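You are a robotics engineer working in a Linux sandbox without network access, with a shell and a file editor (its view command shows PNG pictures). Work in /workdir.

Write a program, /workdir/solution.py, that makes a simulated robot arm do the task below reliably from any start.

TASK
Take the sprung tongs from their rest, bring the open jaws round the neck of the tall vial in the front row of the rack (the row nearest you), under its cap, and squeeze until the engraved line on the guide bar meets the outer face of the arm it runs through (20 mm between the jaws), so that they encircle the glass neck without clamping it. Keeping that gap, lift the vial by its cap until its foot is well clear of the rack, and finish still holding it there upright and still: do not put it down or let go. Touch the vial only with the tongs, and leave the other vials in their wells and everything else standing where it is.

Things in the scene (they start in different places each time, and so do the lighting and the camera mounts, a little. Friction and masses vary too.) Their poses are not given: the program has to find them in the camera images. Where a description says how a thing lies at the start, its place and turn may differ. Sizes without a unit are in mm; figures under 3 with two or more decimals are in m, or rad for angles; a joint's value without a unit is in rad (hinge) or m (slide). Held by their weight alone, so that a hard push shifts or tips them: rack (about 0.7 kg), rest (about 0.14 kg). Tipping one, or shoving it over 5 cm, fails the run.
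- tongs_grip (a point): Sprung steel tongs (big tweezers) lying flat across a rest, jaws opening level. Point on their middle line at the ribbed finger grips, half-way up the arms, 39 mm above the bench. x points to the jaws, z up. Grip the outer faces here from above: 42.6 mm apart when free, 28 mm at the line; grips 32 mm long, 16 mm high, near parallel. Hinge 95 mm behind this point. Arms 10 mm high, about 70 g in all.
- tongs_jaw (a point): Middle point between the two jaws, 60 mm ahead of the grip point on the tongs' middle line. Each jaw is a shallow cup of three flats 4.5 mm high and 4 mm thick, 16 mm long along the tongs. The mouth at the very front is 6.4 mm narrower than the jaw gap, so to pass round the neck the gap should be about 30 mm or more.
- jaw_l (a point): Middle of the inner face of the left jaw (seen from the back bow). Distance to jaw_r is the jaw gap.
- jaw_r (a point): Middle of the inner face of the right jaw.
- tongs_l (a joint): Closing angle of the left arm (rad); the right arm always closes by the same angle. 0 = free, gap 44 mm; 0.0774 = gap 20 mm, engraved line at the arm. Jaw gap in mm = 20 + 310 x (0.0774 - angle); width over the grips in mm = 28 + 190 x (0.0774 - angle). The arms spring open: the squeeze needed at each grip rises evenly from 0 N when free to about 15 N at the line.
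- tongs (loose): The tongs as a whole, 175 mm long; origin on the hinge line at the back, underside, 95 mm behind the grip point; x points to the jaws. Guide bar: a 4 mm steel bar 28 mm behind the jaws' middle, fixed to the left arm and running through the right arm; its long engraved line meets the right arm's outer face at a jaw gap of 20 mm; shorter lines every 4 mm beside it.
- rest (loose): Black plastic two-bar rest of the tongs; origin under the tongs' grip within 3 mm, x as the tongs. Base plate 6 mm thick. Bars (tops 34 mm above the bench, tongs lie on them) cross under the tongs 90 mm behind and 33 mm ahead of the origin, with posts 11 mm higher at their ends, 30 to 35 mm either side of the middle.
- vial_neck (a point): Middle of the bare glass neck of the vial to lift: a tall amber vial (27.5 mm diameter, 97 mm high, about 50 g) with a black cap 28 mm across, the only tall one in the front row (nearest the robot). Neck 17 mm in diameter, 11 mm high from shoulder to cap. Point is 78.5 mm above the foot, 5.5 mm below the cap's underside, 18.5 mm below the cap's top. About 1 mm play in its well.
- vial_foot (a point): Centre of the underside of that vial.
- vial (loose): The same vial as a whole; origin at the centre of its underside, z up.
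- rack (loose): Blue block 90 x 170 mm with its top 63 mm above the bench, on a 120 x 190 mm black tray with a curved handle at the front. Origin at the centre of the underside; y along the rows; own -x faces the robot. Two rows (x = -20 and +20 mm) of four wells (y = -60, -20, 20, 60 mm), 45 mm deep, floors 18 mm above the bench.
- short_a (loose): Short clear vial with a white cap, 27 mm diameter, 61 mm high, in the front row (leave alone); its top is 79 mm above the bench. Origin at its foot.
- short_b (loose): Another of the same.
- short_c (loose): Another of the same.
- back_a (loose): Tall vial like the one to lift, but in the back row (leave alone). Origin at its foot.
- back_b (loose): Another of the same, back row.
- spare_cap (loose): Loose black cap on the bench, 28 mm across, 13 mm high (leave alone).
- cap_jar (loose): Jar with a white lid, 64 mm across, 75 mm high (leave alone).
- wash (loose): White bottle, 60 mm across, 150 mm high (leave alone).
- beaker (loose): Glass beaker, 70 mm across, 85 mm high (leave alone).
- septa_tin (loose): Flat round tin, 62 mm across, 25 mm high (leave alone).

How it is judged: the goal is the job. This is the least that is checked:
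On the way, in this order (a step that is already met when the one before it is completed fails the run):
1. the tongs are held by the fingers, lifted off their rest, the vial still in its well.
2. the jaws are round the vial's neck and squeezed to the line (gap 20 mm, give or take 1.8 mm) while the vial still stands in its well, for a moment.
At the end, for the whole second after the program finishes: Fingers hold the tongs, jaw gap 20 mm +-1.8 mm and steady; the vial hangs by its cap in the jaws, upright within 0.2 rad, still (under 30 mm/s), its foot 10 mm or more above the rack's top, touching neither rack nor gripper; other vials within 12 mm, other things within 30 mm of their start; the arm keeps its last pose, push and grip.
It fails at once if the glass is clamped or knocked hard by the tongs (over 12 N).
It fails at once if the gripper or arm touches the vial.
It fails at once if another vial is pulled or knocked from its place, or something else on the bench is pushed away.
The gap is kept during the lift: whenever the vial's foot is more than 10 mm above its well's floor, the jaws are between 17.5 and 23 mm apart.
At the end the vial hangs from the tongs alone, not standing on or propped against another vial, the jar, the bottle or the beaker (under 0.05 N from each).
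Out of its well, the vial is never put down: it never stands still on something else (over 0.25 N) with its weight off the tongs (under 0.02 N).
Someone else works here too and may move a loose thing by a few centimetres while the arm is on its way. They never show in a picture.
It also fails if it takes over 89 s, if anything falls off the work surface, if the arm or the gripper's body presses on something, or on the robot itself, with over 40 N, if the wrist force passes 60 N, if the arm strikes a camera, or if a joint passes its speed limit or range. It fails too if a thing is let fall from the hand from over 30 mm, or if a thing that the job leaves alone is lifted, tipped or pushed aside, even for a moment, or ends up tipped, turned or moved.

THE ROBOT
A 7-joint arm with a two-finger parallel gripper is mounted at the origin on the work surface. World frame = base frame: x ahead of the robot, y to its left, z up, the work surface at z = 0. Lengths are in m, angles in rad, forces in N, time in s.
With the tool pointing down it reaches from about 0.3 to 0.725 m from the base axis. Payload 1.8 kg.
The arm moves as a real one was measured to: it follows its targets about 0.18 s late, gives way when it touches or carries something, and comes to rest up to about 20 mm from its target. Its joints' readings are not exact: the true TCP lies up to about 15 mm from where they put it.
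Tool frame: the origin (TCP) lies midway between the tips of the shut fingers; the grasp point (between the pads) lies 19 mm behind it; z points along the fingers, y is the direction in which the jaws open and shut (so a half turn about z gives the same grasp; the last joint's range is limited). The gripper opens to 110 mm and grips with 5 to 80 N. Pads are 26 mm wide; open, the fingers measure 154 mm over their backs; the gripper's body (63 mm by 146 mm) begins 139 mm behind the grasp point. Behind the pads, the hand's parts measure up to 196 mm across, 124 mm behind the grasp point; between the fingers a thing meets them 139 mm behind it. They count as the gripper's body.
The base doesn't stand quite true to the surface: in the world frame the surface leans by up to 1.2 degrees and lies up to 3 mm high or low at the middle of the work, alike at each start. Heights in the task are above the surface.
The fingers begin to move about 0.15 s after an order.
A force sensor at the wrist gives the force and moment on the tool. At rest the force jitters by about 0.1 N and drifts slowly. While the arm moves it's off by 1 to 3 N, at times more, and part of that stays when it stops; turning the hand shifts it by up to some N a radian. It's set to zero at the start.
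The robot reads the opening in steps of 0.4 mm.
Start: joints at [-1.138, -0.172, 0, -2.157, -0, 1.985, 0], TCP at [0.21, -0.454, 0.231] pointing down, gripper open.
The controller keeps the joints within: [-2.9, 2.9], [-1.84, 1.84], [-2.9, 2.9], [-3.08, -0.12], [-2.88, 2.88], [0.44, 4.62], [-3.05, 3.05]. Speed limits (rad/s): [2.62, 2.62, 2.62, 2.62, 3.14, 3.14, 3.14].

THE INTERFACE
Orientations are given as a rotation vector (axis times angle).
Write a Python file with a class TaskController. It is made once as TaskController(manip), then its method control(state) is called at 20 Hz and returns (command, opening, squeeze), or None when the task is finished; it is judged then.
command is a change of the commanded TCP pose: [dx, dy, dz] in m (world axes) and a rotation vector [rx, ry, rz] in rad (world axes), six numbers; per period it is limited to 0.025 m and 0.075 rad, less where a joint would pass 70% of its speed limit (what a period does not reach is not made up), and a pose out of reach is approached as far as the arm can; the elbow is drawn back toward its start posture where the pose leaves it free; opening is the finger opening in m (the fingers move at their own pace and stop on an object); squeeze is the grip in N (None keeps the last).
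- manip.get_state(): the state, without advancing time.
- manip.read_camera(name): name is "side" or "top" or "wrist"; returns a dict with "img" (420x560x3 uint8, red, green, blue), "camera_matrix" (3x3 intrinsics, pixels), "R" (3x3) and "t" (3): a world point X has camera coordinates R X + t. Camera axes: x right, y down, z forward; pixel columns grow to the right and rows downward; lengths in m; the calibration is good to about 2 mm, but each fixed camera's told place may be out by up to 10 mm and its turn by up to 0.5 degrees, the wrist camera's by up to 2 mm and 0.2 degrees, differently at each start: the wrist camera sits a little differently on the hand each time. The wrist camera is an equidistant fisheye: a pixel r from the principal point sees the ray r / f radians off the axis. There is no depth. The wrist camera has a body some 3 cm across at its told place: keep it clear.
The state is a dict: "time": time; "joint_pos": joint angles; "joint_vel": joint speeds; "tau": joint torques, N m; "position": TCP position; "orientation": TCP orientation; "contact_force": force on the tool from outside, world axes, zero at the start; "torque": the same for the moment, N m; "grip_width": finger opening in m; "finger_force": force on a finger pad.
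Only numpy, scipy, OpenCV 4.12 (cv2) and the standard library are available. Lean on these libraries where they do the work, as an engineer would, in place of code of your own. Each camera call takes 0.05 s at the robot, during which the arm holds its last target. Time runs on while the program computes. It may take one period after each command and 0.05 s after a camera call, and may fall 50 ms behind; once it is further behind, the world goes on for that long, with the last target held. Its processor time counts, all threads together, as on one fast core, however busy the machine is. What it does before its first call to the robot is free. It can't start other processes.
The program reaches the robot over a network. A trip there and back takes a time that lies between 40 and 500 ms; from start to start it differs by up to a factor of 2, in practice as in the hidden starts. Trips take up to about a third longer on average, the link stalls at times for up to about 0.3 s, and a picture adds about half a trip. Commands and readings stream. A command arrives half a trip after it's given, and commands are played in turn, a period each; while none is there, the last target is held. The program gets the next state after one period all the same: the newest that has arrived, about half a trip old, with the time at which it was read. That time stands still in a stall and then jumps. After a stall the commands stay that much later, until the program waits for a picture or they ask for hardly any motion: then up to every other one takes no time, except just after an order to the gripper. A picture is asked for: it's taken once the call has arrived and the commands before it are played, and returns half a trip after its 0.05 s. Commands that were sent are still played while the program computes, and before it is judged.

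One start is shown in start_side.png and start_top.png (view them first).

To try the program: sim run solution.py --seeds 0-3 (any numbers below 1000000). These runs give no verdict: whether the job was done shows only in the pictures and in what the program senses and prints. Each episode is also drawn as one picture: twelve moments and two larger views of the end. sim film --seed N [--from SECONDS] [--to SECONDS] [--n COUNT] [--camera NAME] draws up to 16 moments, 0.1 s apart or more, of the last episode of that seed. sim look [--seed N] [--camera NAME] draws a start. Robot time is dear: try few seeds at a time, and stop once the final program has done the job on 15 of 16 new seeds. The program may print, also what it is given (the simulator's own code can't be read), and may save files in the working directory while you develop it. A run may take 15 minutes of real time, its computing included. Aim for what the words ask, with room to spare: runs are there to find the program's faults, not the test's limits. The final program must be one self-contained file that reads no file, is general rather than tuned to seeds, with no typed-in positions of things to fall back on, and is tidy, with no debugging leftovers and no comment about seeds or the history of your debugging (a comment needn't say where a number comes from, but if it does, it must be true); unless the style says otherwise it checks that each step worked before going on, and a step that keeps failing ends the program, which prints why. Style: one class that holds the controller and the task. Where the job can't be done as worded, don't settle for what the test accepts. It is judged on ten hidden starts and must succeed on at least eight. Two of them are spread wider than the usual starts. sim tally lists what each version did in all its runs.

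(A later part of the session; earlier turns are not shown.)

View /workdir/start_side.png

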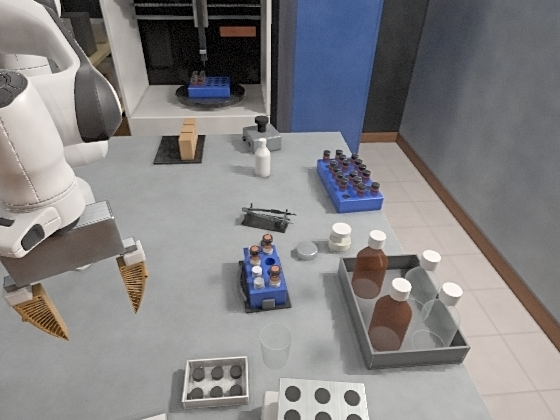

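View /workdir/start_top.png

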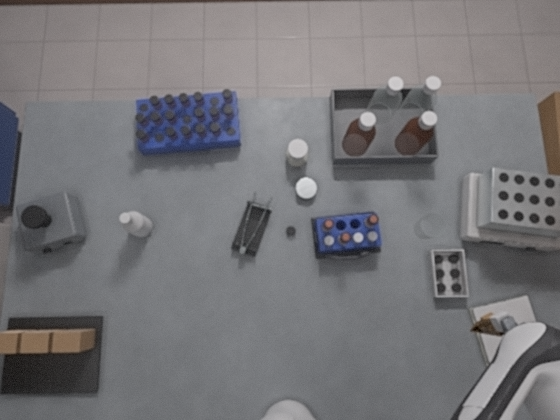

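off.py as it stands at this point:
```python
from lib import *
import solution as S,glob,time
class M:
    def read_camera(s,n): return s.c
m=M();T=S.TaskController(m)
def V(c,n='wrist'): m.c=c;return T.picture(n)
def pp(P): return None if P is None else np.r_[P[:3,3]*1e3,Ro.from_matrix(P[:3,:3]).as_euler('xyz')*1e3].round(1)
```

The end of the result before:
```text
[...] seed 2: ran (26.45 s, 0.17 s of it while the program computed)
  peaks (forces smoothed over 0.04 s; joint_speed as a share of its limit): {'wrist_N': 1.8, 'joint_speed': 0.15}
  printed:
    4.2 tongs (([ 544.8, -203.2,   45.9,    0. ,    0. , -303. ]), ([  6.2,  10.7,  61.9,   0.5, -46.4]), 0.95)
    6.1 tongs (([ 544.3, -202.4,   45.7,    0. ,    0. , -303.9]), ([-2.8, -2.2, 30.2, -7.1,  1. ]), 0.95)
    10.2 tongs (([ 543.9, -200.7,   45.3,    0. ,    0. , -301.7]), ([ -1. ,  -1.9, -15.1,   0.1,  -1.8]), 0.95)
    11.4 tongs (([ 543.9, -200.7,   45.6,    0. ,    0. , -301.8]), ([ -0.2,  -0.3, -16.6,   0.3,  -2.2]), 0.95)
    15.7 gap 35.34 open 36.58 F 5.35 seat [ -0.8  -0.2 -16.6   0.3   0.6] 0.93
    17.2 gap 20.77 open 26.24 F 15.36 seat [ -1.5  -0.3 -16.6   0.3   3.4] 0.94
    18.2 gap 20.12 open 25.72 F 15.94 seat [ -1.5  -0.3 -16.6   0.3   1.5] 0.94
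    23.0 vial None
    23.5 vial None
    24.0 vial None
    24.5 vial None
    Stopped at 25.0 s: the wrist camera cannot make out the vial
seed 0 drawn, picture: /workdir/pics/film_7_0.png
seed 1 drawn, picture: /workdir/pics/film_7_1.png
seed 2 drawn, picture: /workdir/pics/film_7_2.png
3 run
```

View /workdir/pics/film_7_0.png

```bash
cd /workdir; cat >> off.py <<'E'
def runs(): return sorted(glob.glob('d/run_*'))
def load(i):
    log,pics,T.tool_in_camera=pickle.load(open(runs()[i],'rb'));return log,pics
def trace(i,t0=0,t1=99,n=4):
    log,_=load(i)
    for st,tg,cm,o,c in log[::n]:
        if t0<st['time']<t1:
            T.state=st;e=T.difference(T.tool_pose(),tg)*1e3;print('%.1f'%st['time'],(tg[:3,3]*1e3).round(1),e.round(1),(T.difference(cm,tg)*1e3).round(1),int(c),st['contact_force'].round(1),round(st['finger_force'],1))
E
cat > t3.py <<'E'
from off import *
for i in range(len(runs())):
    log,pics=load(i)
    if log[-1][0]['time']<30:
        k,c,g,tt,r,st=pics[-1];v=V(c);print(pp(g),pp(T.locate_rack(v,g)),T.note,pp(T.search(v,'rack',g[:2,3],(.07,.07),T.yaw_of(g),.5,.002)))
        cv2.imwrite('pics/m.png',cv2.resize(c['img'][...,::-1],None,fx=2.5,fy=2.5,interpolation=2))
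    elif log[-1][0]['time']<44: trace(i,6,43,5)
E
python3 t3.py
```

View /workdir/pics/m.png

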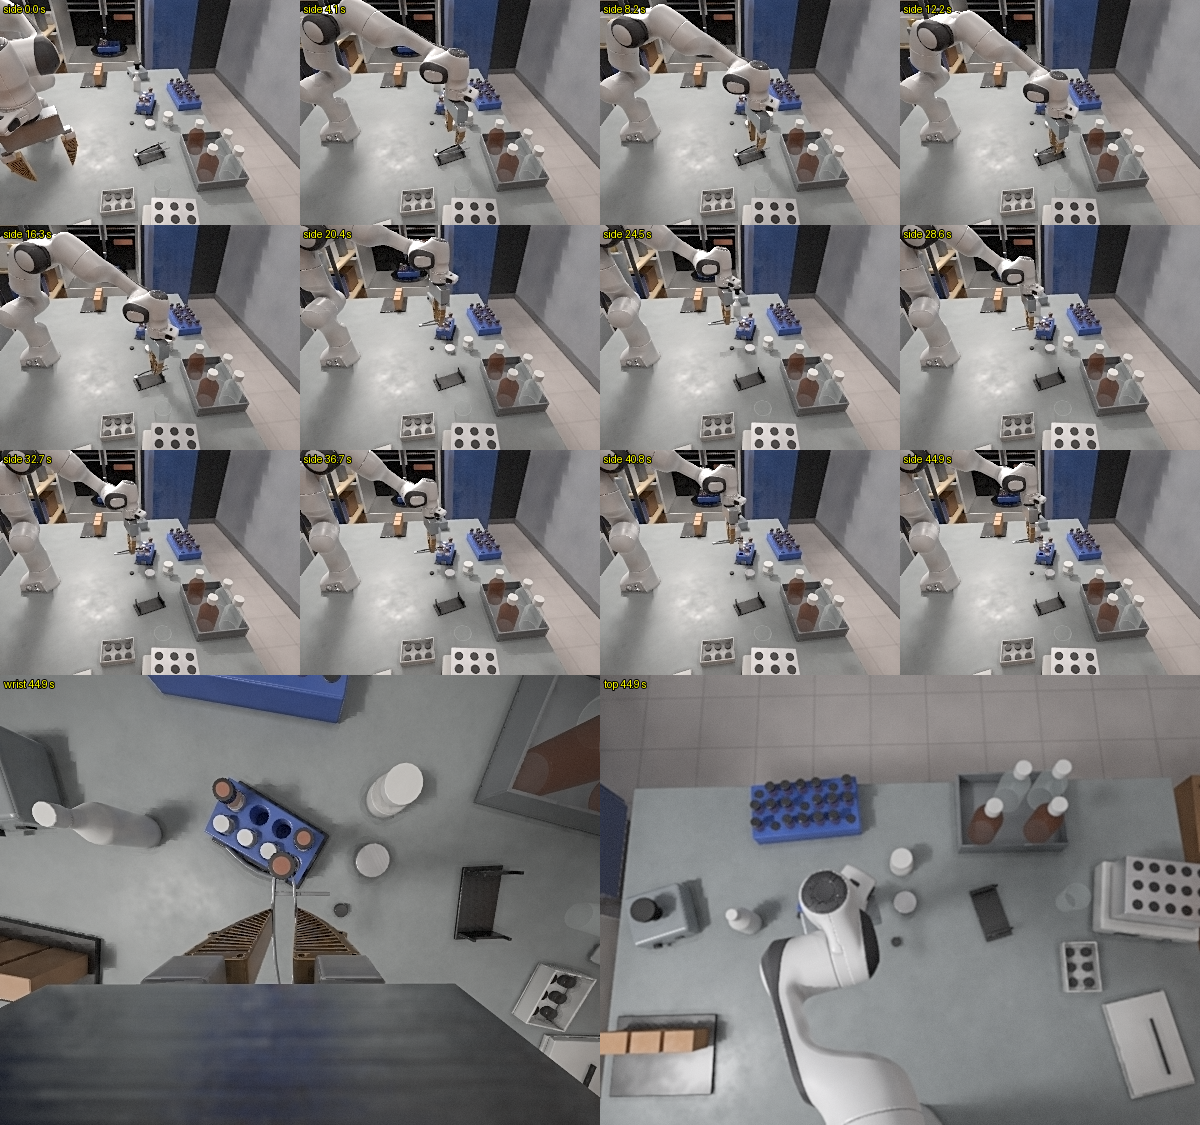

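```text
[ 568.  294.   63.    0.    0. -250.] None (True, np.float64(0.7833333333333333), array([ 0.0006,  0.0037,  0.01  , -0.0078,  0.0003, -0.0305])) [ 572.  292.   63.    0.    0. -200.]
6.1 [ 591.9 -231.7   75.2] [-5.2  0.5  2.5 -3.4 -0.9 -1.8] [ 2.1 -2.9  3.4 -8.9  2.4 14.1] 1 [-6.3 -3.7 -0.3] 0.0
6.3 [ 591.9 -231.7   75.2] [-4.7  0.   2.6 -6.4 -1.2 -0.1] [4.2 0.8 2.8 8.5 2.6 9.2] 1 [-6.6 -3.7 -0.1] 0.0
6.6 [ 591.9 -231.7   75.2] [-0.2 -1.4  2.3 -7.9 -4.6  0.9] [ 4.2  1.4  2.1 11.7  4.   8.6] 1 [-6.4 -3.7 -0.4] 0.0
7.1 [ 591.7 -231.2   71.3] [ 2.5 -1.8  3.9 -3.1 -5.4 -0.9] [ 0.5  3.   1.2 12.9  6.6  8.7] 1 [-6.7 -3.4 -0.2] 0.0
7.4 [ 591.5 -230.8   68.8] [ 2.5 -1.9  5.9 -2.4 -4.8 -1.2] [  5.3   1.4  -0.2   6.  -13.5   8.7] 1 [-6.4 -3.5  0.1] 0.0
7.6 [ 591.5 -230.8   68.8] [ 1.2 -0.4  1.7  0.9  1.2  0.1] [  4.1   1.7   1.8   3.9 -17.1   8.6] 1 [-6.3 -3.6 -0.4] 0.0
7.9 [ 591.5 -230.8   68.7] [ 1.2 -0.2  0.3  1.6  1.9  0.4] [  1.3   2.4   5.1   1.9 -19.2   8.5] 1 [-6.2 -3.8  0.1] 0.0
8.1 [ 591.5 -230.8   65.7] [ 1.7 -0.6  3.3  0.3  0.2  0.4] [  0.5   2.7   5.4   1.9 -19.    8.3] 1 [-6.4 -3.6  0.1] 0.0
8.4 [ 591.5 -230.8   59.4] [ 1.3 -0.5  8.6 -0.2 -0.2  0.4] [  3.1   2.    1.4   3.3 -17.9   8.2] 1 [-6.4 -4.2  0.2] 0.0
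8.6 [ 591.5 -230.8   51.4] [-0.1  0.1 13.2 -0.3 -0.9  0.2] [  3.3   0.5   0.6  -1.  -15.6   9.9] 1 [-6.4 -4.4 -0.1] 0.0
8.9 [ 591.5 -230.8   42.9] [-1.   0.5 15.7 -0.2 -1.3  0.2] [  3.   -1.5   0.2  -9.5 -12.    6.7] 1 [-6.6 -3.8 -0.4] 0.0
9.1 [ 591.5 -230.8   35.4] [-1.  -0.3 13.8 -1.8 -0.1  0.5] [  3.3  -1.5   0.4  -9.4 -11.8   6.7] 1 [-6.8 -4.   0. ] 0.0
9.4 [ 591.5 -230.8   30.2] [-0.6 -0.7 10.2 -3.   1.1  0.9] [  4.2   0.5   0.8  -1.1 -14.9   3.4] 1 [-6.3 -3.4 -0.1] 0.0
9.6 [ 591.5 -230.8   28.8] [-0.3 -0.7  5.2 -2.9  1.3  1. ] [  4.4   1.2   0.8   1.6 -16.    2.4] 1 [-6.  -3.9  0.1] 0.0
9.9 [ 591.5 -230.8   28.8] [-0.1 -0.3  2.  -1.5  1.   0. ] [  4.5   1.3   0.4   2.1 -16.3   2.3] 1 [-6.8 -3.9 -0.2] 0.0
10.1 [ 591.5 -230.8   28.8] [ 0.2 -0.   1.6 -0.2  0.3 -1.3] [  4.4   1.3  -0.2   2.  -16.4   2.8] 1 [-6.1 -4.   0.1] 0.0
10.4 [ 591.5 -230.8   28.8] [ 0.3  0.1  1.5  0.2 -0.2 -1.9] [  4.3   1.3  -0.6   2.  -16.3   3.4] 1 [-6.6 -3.9  0.2] 0.0
10.6 [ 591.5 -230.8   28.8] [ 0.1  0.1  1.   0.1 -0.1 -2.3] [  4.3   1.2  -0.9   2.1 -16.3   5.2] 1 [-6.4 -3.8  0.3] 0.0
11.1 [ 591.6 -230.7   29.2] [ 0. -0. -0. -0.  0. -0.] [  4.3   1.2  -1.    2.1 -16.3   5.5] 0 [-6.7 -3.9  0.3] 0.0
11.4 [ 591.6 -230.7   29.2] [ 0.   0.  -0.   0.1 -0.  -0.4] [  4.3   1.2  -1.    2.1 -16.3   5.5] 0 [-6.4 -3.9  0.3] 0.0
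11.6 [ 591.6 -230.7   29.2] [ 0.   0.1 -0.   0.2 -0.  -0.7] [  4.3   1.2  -1.    2.1 -16.3   5.5] 0 [-6.6 -3.9  0.4] 0.0
11.9 [ 591.6 -230.7   29.2] [ 0.1  0.2 -0.   0.3 -0.1 -1. ] [  4.3   1.2  -1.    2.1 -16.3   5.5] 0 [-6.  -3.9 -0.1] 0.1
12.1 [ 591.6 -230.7   29.2] [ 0.1  0.3 -0.   0.3 -0.1 -1.2] [  4.3   1.2  -1.    2.1 -16.3   5.5] 0 [-6.3 -3.6  0.1] 2.9
12.4 [ 591.6 -230.7   29.2] [ 0.2  0.4 -0.   0.4 -0.3 -1.4] [  4.3   1.2  -1.    2.1 -16.3   5.5] 0 [-6.4 -3.3  0.5] 5.4
12.6 [ 591.6 -230.7   29.2] [ 0.2  0.4 -0.1  0.3 -0.3 -1.6] [  4.2   1.2  -1.    2.1 -16.3   5.7] 1 [-6.4 -3.5  0.8] 5.5
12.9 [ 591.6 -230.7   30.4] [ 0.2  0.4 -1.3  0.3 -0.3 -1.8] [  0.8   2.2   1.8   4.  -10.    6.4] 1 [-6.3 -3.5  0.7] 5.5
13.1 [ 591.6 -230.7   32.9] [ 0.2  0.4 -3.8  0.3 -0.3 -1.5] [-4.8  4.1  6.3  7.3  0.3  6.8] 1 [-6.1 -3.5  0.7] 5.4
13.4 [ 591.6 -230.7   36.3] [ 0.3  0.1 -6.8 -0.3 -0.7 -1.4] [-2.1  3.   7.6  7.8  1.4  7.2] 1 [-6.3 -3.6 -0.8] 5.4
13.6 [ 591.6 -230.7   40.2] [ 1.4 -0.9 -7.6 -2.4 -4.9 -1.3] [-0.6  2.5  8.4  8.5  2.7  7.7] 1 [-6.5 -3.9 -1.1] 5.4
13.9 [ 591.6 -230.7   44. ] [ 1.4 -1.1 -7.2 -3.  -5.2 -1. ] [-0.9  2.8  8.5  9.6  4.6  7.9] 1 [-6.4 -3.7 -1.1] 5.4
14.1 [ 591.6 -230.7   47.4] [ 1.4 -1.  -6.3 -2.6 -3.4 -0.6] [-1.1  3.1  8.4 10.4  5.4  8.1] 1 [-6.4 -3.6 -0.9] 5.4
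14.4 [ 591.6 -230.7   49.9] [ 1.3 -0.9 -5.2 -2.2 -1.9 -0.3] [-1.5  3.4  8.4 11.1  6.   8.2] 1 [-6.4 -4.  -1. ] 5.4
14.6 [ 591.6 -230.7   51.1] [ 1.  -0.7 -3.4 -1.6 -1.1 -0.2] [-1.8  3.6  8.5 11.6  6.3  8.2] 1 [-6.4 -4.1 -1. ] 5.4
14.9 [ 591.6 -230.7   51.2] [ 0.6 -0.5 -1.4 -1.1 -0.6 -0.1] [-2.   3.7  8.7 11.9  6.5  8.3] 1 [-6.5 -3.9 -0.6] 5.4
15.4 [ 591.6 -230.7   51.2] [ 0.3 -0.2 -0.7 -0.5 -0.2 -0. ] [-2.1  3.8  9.  12.2  6.6  8.3] 1 [-6.4 -3.7 -0.9] 5.4
15.7 [ 591.6 -230.7   51.2] [ 0.3 -0.2 -0.7 -0.5 -0.1 -0. ] [-2.3  3.9  9.3 12.3  6.6  8.3] 1 [-6.2 -4.  -0.9] 5.4
15.9 [ 591.6 -230.7   51.2] [ 0.2 -0.2 -0.5 -0.3  0.  -0. ] [-2.3  4.   9.4 12.4  6.6  8.3] 1 [-6.3 -3.8 -1. ] 9.4
16.1 [ 591.6 -230.7   51.2] [ 0.2 -0.1 -0.2 -0.2 -0.  -0. ] [-2.4  4.   9.4 12.5  6.6  8.3] 1 [-6.4 -3.8 -0.9] 14.0
16.4 [ 591.6 -230.7   51.2] [ 0.2 -0.1 -0.1 -0.1 -0.  -0. ] [-2.5  4.1  9.4 12.5  6.7  8.3] 1 [-6.6 -3.8 -0.9] 15.6
16.9 [ 591.6 -230.7   51.2] [ 0.2 -0.1 -0.  -0.1  0.   0. ] [-2.5  4.1  9.5 12.5  6.7  8.3] 1 [-6.3 -3.7 -0.8] 15.6
17.2 [ 591.6 -230.7   51.2] [ 0.2 -0.1 -0.  -0.1  0.   0. ] [-2.6  4.1  9.5 12.5  6.6  8.3] 1 [-6.4 -3.8 -0.8] 15.7
17.4 [ 591.6 -230.7   51.2] [ 0.2 -0.1  0.  -0.   0.   0. ] [-2.7  4.1  9.5 12.6  6.6  8.3] 1 [-6.3 -3.8 -1. ] 16.1
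17.9 [ 591.6 -230.7   58.6] [ 0.2 -0.1 -7.4 -0.   0.   0. ] [-2.7  4.2  9.5 12.6  6.6  8.3] 0 [-6.5 -3.6 -0.9] 16.1
18.2 [ 591.6 -230.7   94.6] [ -0.   -0.  -43.    0.1   0.5  -0. ] [-2.7  4.2  9.5 12.6  6.6  8.3] 0 [-6.6 -4.  -1.7] 9.6
18.5 [ 591.6 -230.7  141.5] [ -0.6  -0.2 -71.7   1.    5.5  -0.2] [-2.7  4.2  9.5 12.6  6.6  8.3] 0 [-6.8 -3.8 -2. ] 5.4
18.7 [ 591.6 -230.7  177.6] [  0.3  -1.2 -62.7  -1.1   5.   -1. ] [-2.7  4.2  9.5 12.6  6.6  8.3] 0 [-5.7 -4.1 -1.2] 5.3
19.0 [ 590.9 -228.   185. ] [  0.5  -3.9 -19.9  -3.4   1.9  -1.9] [-2.7  4.2  9.5 12.6  6.6  8.3] 0 [-6.3 -3.1 -0.1] 5.3
19.2 [ 584.2 -200.   185. ] [  7.3 -31.7   4.2  -4.7  -1.1  -2.8] [-2.7  4.2  9.5 12.6  6.6  8.3] 0 [-6.7 -3.9  0.3] 5.3
19.4 [ 571.8 -148.6  185. ] [ 20.3 -74.    3.4  -1.3   2.9   8.2] [-2.7  4.2  9.5 12.6  6.6  8.3] 0 [-6.7 -4.4 -0.5] 5.3
19.7 [555.8 -82.5 185. ] [  28.3 -101.6    1.4    6.    19.7   17.2] [-2.7  4.2  9.5 12.6  6.6  8.3] 0 [-6.  -5.1 -1.7] 5.3
19.9 [538.4 -10.3 185. ] [  30.5 -110.     4.4    9.2   30.7   20.3] [-2.7  4.2  9.5 12.6  6.6  8.3] 0 [-6.5 -5.5 -0.1] 5.3
20.2 [521.6  59.2 185. ] [  29.5 -106.8    5.5    7.8   31.4   22.2] [-2.7  4.2  9.5 12.6  6.6  8.3] 0 [-6.6 -4.7  0.1] 5.3
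20.5 [507.5 117.6 185. ] [ 23.4 -89.6   5.4   4.7  30.8  23.5] [-2.7  4.2  9.5 12.6  6.6  8.3] 0 [-7.  -3.6 -0.7] 5.3
20.7 [498.2 156.  185. ] [ 15.4 -65.5   5.6   1.   28.4  24.1] [-2.7  4.2  9.5 12.6  6.6  8.3] 0 [-5.8 -3.6 -1.7] 5.3
21.0 [495.7 166.6 185. ] [  4.3 -26.1   5.5  -2.5  25.8  24.5] [-2.7  4.2  9.5 12.6  6.6  8.3] 0 [-6.4 -3.7 -0.5] 5.3
21.2 [495.7 166.6 185. ] [-2.5 -2.2  5.5 -3.6 24.2 24. ] [-2.7  4.2  9.5 12.6  6.6  8.3] 0 [-6.6 -3.6 -0.3] 5.3
21.4 [495.7 166.6 185. ] [-3.1 -0.1  5.6 -3.4 24.1 22.3] [ -0.7   4.2   5.2  14.4 -13.7  -8.7] 1 [-6.3 -3.9 -0.6] 5.3
21.7 [495.7 166.6 185. ] [-0.3 -0.5  4.5  0.3 15.6 13.3] [  0.8   1.4   3.5   2.8 -24.2 -10.7] 1 [-6.4 -4.  -0.6] 5.3
22.2 [493.9 163.4 181.6] [1.6 4.8 1.5 4.8 2.2 2.9] [  0.7   0.1   3.6  -2.6 -25.2  -8.9] 0 [-6.5 -3.7 -0.7] 5.3
22.5 [485.8 148.6 165.8] [ 9.6 19.1 17.7  5.1  1.  25.3] [  0.7   0.1   3.6  -2.6 -25.2  -8.9] 0 [-6.6 -3.4 -0.6] 5.3
22.7 [476.  130.6 146.7] [16.3 29.2 28.1  5.1  0.2 40.1] [  0.7   0.1   3.6  -2.6 -25.2  -8.9] 0 [-6.2 -3.4  0. ] 5.3
23.0 [470.2 119.9 135.2] [13.4 21.5 19.8  3.7  2.3 27.9] [  0.7   0.1   3.6  -2.6 -25.2  -8.9] 0 [-7.5 -3.6 -1.2] 5.3
23.2 [470.  119.5 134.8] [3.4 5.1 2.  3.  4.1 1.3] [  0.7   0.1   3.6  -2.6 -25.2  -8.9] 0 [-7.2 -3.1 -1. ] 5.3
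23.5 [470.  119.5 134.8] [-0.8 -0.2 -2.9  3.   3.9 -7.1] [  0.3  -0.2   5.4  -4.2 -16.9  -1.5] 1 [-6.3 -3.8 -0.9] 5.3
23.7 [470.  119.5 134.8] [-0.6  1.  -1.4  4.2  0.8 -4.9] [-0.7 -0.8  8.3 -8.1 -3.6  4.9] 1 [-6.5 -3.2 -0.4] 5.3
24.2 [469.9 119.5 133.8] [-0.   0.8  0.5  2.4 -1.6 -1. ] [-0.8 -1.2  8.6 -9.5 -2.   5.4] 1 [-6.3 -3.4 -0.8] 5.3
24.5 [469.7 119.7 128.7] [ 0.3  0.5  5.7  2.1 -1.7 -0.6] [  4.5   0.1   1.5  -6.5 -12.3   5.7] 1 [-6.1 -3.4 -0.8] 5.3
24.7 [469.2 120.  120.5] [ 0.7 -0.2 13.5  1.2 -1.   0.3] [  4.9   0.2   0.2  -7.3 -15.4  -1.3] 1 [-6.7 -3.5 -0.5] 5.3
25.0 [468.8 120.3 110.8] [ 0.9 -0.6 16.2  0.5  1.6  1.6] [  4.9   0.3   0.1  -7.5 -16.4  -2.7] 1 [-6.4 -3.6 -0.4] 5.3
25.2 [468.3 120.6 101.3] [ 1.  -0.7 14.8  0.2  1.9  1.7] [  4.8   0.3   0.4  -7.6 -16.4  -3.3] 1 [-5.8 -4.3 -0.5] 5.3
25.5 [467.9 120.8  93.6] [ 0.8 -0.5 12.9 -0.1  1.7  1. ] [  4.8   0.3   0.3  -7.6 -16.4  -3.5] 1 [-6.2 -3.1 -0.6] 5.3
25.7 [467.7 121.   89.2] [ 0.5 -0.4  8.7 -0.2  1.7  0.5] [  4.7   0.3   0.2  -7.6 -16.4  -3.7] 1 [-6.9 -3.2 -0.1] 5.3
26.0 [467.6 121.   88.8] [ 0.  -0.2  2.2 -0.3  2.3  0.2] [  4.8   0.4   0.1  -7.5 -16.8  -3.7] 1 [-6.5 -3.5 -0.6] 5.3
26.2 [467.6 121.   88.8] [-0.1 -0.1 -0.2 -0.4  2.7  0.1] [  3.1  -0.2   3.   -7.1 -21.2  -3.8] 1 [-6.5 -3.5 -0.6] 5.3
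26.8 [467.7 121.   88.8] [ 0.3 -0.  -0.1 -0.7  1.3  0.1] [  1.9  -0.5   4.8  -6.8 -24.1  -3.8] 1 [-6.3 -3.7 -0.8] 5.3
26.9 [468.9 121.3  88.8] [-0.9 -0.4 -0.2 -0.7  1.3  0.1] [  1.8  -0.5   4.8  -6.6 -24.5  -3.9] 1 [-6.3 -3.5 -0.7] 5.3
27.2 [471.5 122.1  89. ] [-3.4 -1.1 -0.4 -0.6  1.   0.1] [  8.1   1.4   1.8  -7.  -17.5  -3.8] 1 [-6.1 -3.7 -0.9] 5.3
27.5 [475.2 123.2  89.2] [-6.9 -2.1 -0.5 -0.5  0.4  0.1] [  4.3   0.6   2.7 -11.4   0.7  -3.8] 1 [-5.9 -3.1 -0.4] 5.3
27.8 [479.6 124.5  89.4] [-10.7  -3.1  -0.5   0.   -1.    0.2] [  4.2   0.6   2.9 -12.4   4.6  -3.9] 1 [-6.6 -3.6 -0.6] 5.3
28.0 [484.4 125.8  89.7] [-11.2  -3.   -0.1   1.3  -3.8   0.7] [  5.1   0.8   2.8 -12.9   6.2  -4.1] 1 [-6.3 -3.4 -0.5] 5.3
28.2 [489.1 127.2  90. ] [-10.2  -2.5  -0.5   2.5  -5.7   0.8] [  5.5   0.7   2.8 -13.7   8.   -4.4] 1 [-6.5 -3.6 -1.1] 5.3
28.5 [493.4 128.5  90.2] [-8.4 -1.8 -0.8  3.4 -6.2  0.7] [  5.6   0.6   2.9 -14.8  10.1  -4.6] 1 [-6.6 -3.8 -0.8] 5.3
28.8 [496.9 129.5  90.4] [-6.4 -1.2 -0.8  3.2 -4.4  0.4] [  5.4   0.3   3.1 -15.8  11.3  -4.7] 1 [-6.4 -3.2 -0.5] 5.3
29.0 [499.3 130.2  90.5] [-4.2 -0.7 -0.6  2.5 -2.2  0.2] [  5.1   0.1   3.2 -16.5  12.   -4.8] 1 [-5.7 -3.4 -0.3] 5.3
29.3 [500.2 130.4  90.6] [-1.   0.  -0.5  1.6 -0.4  0.1] [  4.6  -0.2   3.3 -17.   12.1  -4.8] 1 [-6.6 -3.3 -0.7] 5.3
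29.5 [500.2 130.4  90.6] [ 1.6  0.7 -0.3  1.   0.7  0. ] [ -3.2  -2.5   6.  -16.6   5.9  -4.9] 1 [-6.4 -2.8 -0.5] 5.3
29.8 [500.2 130.4  90.6] [ 2.9  0.9 -0.3  0.4  1.3 -0. ] [  0.2  -1.7   5.5 -10.8 -17.7  -4.9] 1 [-6.  -3.1 -0.8] 5.3
30.0 [500.2 130.4  90.6] [ 2.8  0.7 -0.4 -0.8  1.7 -0.1] [  0.5  -1.6   5.4  -9.5 -22.5  -4.9] 1 [-6.3 -3.3 -1. ] 5.3
30.1 [500.2 130.4  90.6] [ 1.9  0.2 -0.8 -1.8  2.6 -0.3] [  0.2  -1.6   5.5  -9.  -23.3  -4.8] 1 [-6.6 -3.5 -0.6] 5.3
30.5 [500.2 130.4  90.6] [-0.1 -0.7 -0.5 -2.5  2.8 -0.7] [ -0.6   2.2   5.7   8.7 -19.9   4.1] 1 [-6.  -3.3 -0.7] 5.3
30.8 [500.2 130.4  90.6] [-0.6 -0.8 -0.2 -2.3  1.5 -0.6] [ -0.6   3.1   5.8  12.2 -19.6   5.9] 1 [-6.3 -3.2 -0.6] 5.3
31.0 [500.2 130.4  90.6] [-0.4 -0.6  0.  -2.   0.2 -0.3] [ -0.5   3.2   5.7  12.8 -19.5   6. ] 1 [-6.  -3.3 -0.7] 5.3
31.5 [499.9 129.9  90.6] [0. 0. 0. 0. 0. 0.] [ -0.4   3.4   5.7  13.3 -19.5   6.1] 0 [-6.  -3.4 -0.7] 5.3
31.8 [499.9 129.9  90.6] [ 0. -0.  0. -0. -0. -0.] [ -0.4   3.4   5.7  13.3 -19.5   6.1] 0 [-6.3 -3.3 -0.7] 5.3
32.0 [499.9 129.9  90.6] [-0.1 -0.  -0.  -0.1  0.1 -0. ] [ -0.4   3.4   5.7  13.3 -19.5   6.1] 0 [-5.9 -3.2 -0.9] 6.7
32.3 [499.9 129.9  90.6] [-0.1 -0.  -0.  -0.1  0.1 -0. ] [ -0.4   3.4   5.7  13.3 -19.5   6.1] 0 [-5.8 -3.3 -0.7] 8.5
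32.5 [499.9 129.9  90.6] [-0.1 -0.  -0.  -0.1  0.1 -0. ] [ -0.4   3.4   5.7  13.3 -19.5   6.1] 0 [-6.2 -3.2 -0.5] 10.5
32.8 [499.9 129.9  90.6] [-0.1 -0.1 -0.  -0.1  0.1 -0. ] [ -0.4   3.4   5.7  13.3 -19.5   6.1] 0 [-6.2 -3.5 -0.5] 12.3
33.0 [499.9 129.9  90.6] [-0.1 -0.1 -0.  -0.1  0.1 -0. ] [ -0.4   3.4   5.7  13.3 -19.5   6.1] 0 [-6.  -3.5 -0.7] 14.3
33.3 [499.9 129.9  90.6] [-0.2 -0.  -0.1 -0.2  0.2  0.1] [ -0.4   3.4   5.7  13.3 -19.5   6.1] 0 [-6.3 -3.4 -0.6] 16.1
33.5 [499.9 129.9  90.6] [-0.2 -0.1 -0.1 -0.2  0.2  0.1] [ -0.4   3.4   5.7  13.3 -19.5   6.1] 0 [-6.3 -3.3 -0.8] 16.2
34.1 [499.9 129.9  90.8] [-0.2 -0.1 -0.3 -0.2  0.2  0.1] [ -0.3   3.4   5.8  13.4 -19.6   6. ] 1 [-5.8 -3.3 -0.5] 16.2
34.3 [499.9 129.9  91.5] [-0.2 -0.1 -0.9 -0.2  0.2  0.1] [ -2.3   2.9   6.3  11.5 -12.2   6. ] 1 [-6.1 -3.5 -1. ] 16.2
34.6 [499.9 129.9  92.5] [-0.1 -0.1 -1.6 -0.1 -0.4  0. ] [-4.1  2.4  7.6  8.2  0.5  6. ] 1 [-6.4 -3.2 -1. ] 16.2
34.8 [499.9 129.9  93.8] [ 0.1  0.1 -2.4  0.2 -1.4  0.2] [-2.   3.   8.7  7.7  2.9  5.9] 1 [-5.9 -3.3 -1. ] 16.1
35.1 [499.9 129.9  95.2] [ 0.4  0.1 -3.3  0.4 -2.4  0.3] [-2.   2.9  9.   7.6  3.7  5.8] 1 [-6.2 -3.4 -1.2] 16.1
35.3 [499.9 129.9  96.7] [ 0.8  0.2 -3.8  0.8 -4.1  0.3] [-2.2  2.9  9.4  7.4  4.9  5.7] 1 [-6.8 -3.2 -0.8] 16.1
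35.6 [499.9 130.   98. ] [ 0.6  0.1 -3.4  0.6 -3.8  0.2] [-2.4  2.8  9.7  7.2  6.1  5.7] 1 [-6.3 -3.8 -1. ] 16.1
35.8 [499.9 130.   99.2] [ 0.5  0.  -2.7  0.3 -2.7  0.1] [-2.6  2.8  9.7  7.1  6.9  5.7] 1 [-5.9 -3.  -1.2] 16.1
36.1 [499.9 130.  100.1] [ 0.4 -0.  -2.1 -0.  -1.9  0.1] [-2.7  2.8  9.8  7.1  7.5  5.6] 1 [-6.2 -3.3 -1. ] 16.1
36.3 [499.9 130.  100.6] [ 0.3 -0.1 -1.4 -0.2 -1.3  0.1] [-2.8  2.8  9.9  7.2  7.9  5.6] 1 [-6.2 -3.3 -1.1] 16.1
36.6 [499.9 130.  100.8] [ 0.3 -0.1 -0.9 -0.3 -1.   0.1] [-2.9  2.9 10.   7.3  8.2  5.6] 1 [-6.  -3.3 -1.3] 16.1
36.8 [499.9 130.  102. ] [ 0.2 -0.1 -1.7 -0.4 -0.7  0.1] [-2.9  2.9 10.1  7.4  8.4  5.6] 1 [-6.3 -3.5 -1.2] 16.1
37.1 [499.9 130.  104.1] [ 0.1 -0.2 -3.3 -0.6 -0.2  0.1] [-3.   2.9 10.1  7.6  8.4  5.5] 1 [-6.1 -3.4 -1.1] 16.1
37.3 [499.9 130.  107.1] [ 0.1 -0.2 -4.6 -0.7 -0.   0.1] [-3.   3.  10.1  7.8  8.4  5.5] 1 [-6.  -3.6 -1.1] 16.1
37.6 [499.9 130.  110.8] [ 0.2 -0.2 -5.6 -0.8 -0.   0.1] [-3.   3.   9.9  8.   8.4  5.5] 1 [-6.2 -3.6 -1.5] 16.1
37.8 [499.9 130.1 115. ] [ 0.2 -0.2 -6.7 -0.9 -0.1  0.1] [-3.1  3.1  9.7  8.3  8.5  5.4] 1 [-6.6 -3.4 -1. ] 16.1
38.1 [499.9 130.1 119.8] [ 0.2 -0.3 -7.5 -1.1 -0.   0.1] [-3.2  3.2  9.5  8.6  8.5  5.4] 1 [-6.4 -3.  -1.2] 16.1
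38.3 [499.9 130.1 124.9] [ 0.2 -0.3 -8.5 -1.2 -0.1  0.2] [-3.2  3.2  9.4  9.   8.5  5.3] 1 [-6.1 -3.4 -1.4] 16.1
38.6 [499.9 130.2 130.2] [ 0.3 -0.4 -9.  -1.4 -0.1  0.2] [-3.3  3.3  9.2  9.4  8.5  5.3] 1 [-6.3 -3.4 -1.1] 16.1
38.8 [499.9 130.2 135.6] [ 0.3 -0.4 -9.4 -1.5 -0.2  0.2] [-3.4  3.4  9.1  9.9  8.6  5.2] 1 [-6.3 -3.2 -1.3] 16.1
39.1 [499.9 130.3 141.1] [ 0.3 -0.5 -9.6 -1.7 -0.2  0.2] [-3.5  3.6  9.  10.4  8.6  5.1] 1 [-6.2 -3.2 -1.2] 16.1
39.3 [499.9 130.3 146.4] [ 0.3 -0.5 -9.5 -1.9 -0.3  0.3] [-3.6  3.7  8.9 11.   8.7  5. ] 1 [-6.3 -3.2 -1.3] 16.1
39.6 [499.9 130.3 151.5] [ 0.4 -0.6 -9.1 -2.  -0.4  0.1] [-3.7  3.9  8.9 11.6  8.8  5. ] 1 [-6.5 -3.2 -1.3] 16.1
39.8 [499.9 130.4 156.2] [ 0.4 -0.6 -8.8 -2.1 -0.4  0.2] [-3.8  4.   8.9 12.3  9.   5. ] 1 [-6.7 -3.8 -1.4] 16.1
40.1 [499.9 130.4 160.5] [ 0.3 -0.6 -8.  -2.3 -0.5  0.3] [-3.9  4.2  8.9 13.   9.1  4.9] 1 [-6.6 -3.3 -1.5] 16.1
40.3 [499.9 130.4 164.2] [ 0.4 -0.6 -7.3 -2.4 -0.5  0.3] [-4.   4.4  8.9 13.7  9.3  4.8] 1 [-6.2 -3.2 -1.5] 16.1
40.6 [500.  130.5 167.1] [ 0.4 -0.7 -6.2 -2.5 -0.6  0.3] [-4.1  4.6  9.1 14.5  9.5  4.7] 1 [-5.9 -3.4 -1.1] 16.1
40.8 [500.  130.5 169.3] [ 0.4 -0.7 -4.9 -2.6 -0.6  0.3] [-4.2  4.8  9.2 15.2  9.6  4.6] 1 [-6.1 -3.4 -1.3] 16.1
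41.1 [500.  130.5 170.4] [ 0.3 -0.7 -3.3 -2.6 -0.7  0.3] [-4.4  5.   9.4 16.   9.8  4.5] 1 [-6.2 -3.5 -1. ] 16.1
41.3 [500.  130.5 170.6] [ 0.3 -0.7 -1.7 -2.6 -0.7  0.4] [-4.5  5.2  9.6 16.9 10.1  4.4] 1 [-6.  -3.2 -1.3] 16.1
41.6 [500.  130.5 170.6] [ 0.3 -0.7 -0.9 -2.6 -0.8  0.4] [-4.5  5.4  9.8 17.7 10.3  4.2] 1 [-6.3 -3.3 -1.1] 16.1
41.8 [500.  130.5 170.6] [ 0.2 -0.5 -0.7 -2.2 -0.5  0. ] [-4.6  5.5 10.  18.2 10.4  4.2] 0 [-6.3 -3.5 -1.3] 16.1
42.1 [500.  130.5 170.6] [ 0.1 -0.4 -0.5 -1.6 -0.2 -0.4] [-4.6  5.5 10.  18.2 10.4  4.2] 0 [-6.1 -3.4 -1.1] 16.1
42.3 [500.  130.5 170.6] [ 0.1 -0.3 -0.4 -1.4 -0.2 -0.5] [-4.6  5.5 10.  18.2 10.4  4.2] 0 [-6.  -3.2 -1.3] 16.1
42.6 [500.  130.5 170.6] [ 0.1 -0.3 -0.4 -1.4 -0.2 -0.5] [-4.6  5.5 10.  18.2 10.4  4.2] 0 [-6.2 -3.1 -1.4] 16.1
42.8 [500.  130.5 170.6] [ 0.1 -0.3 -0.4 -1.4 -0.2 -0.5] [-4.6  5.5 10.  18.2 10.4  4.2] 0 [-6.1 -3.2 -1.4] 16.1
```

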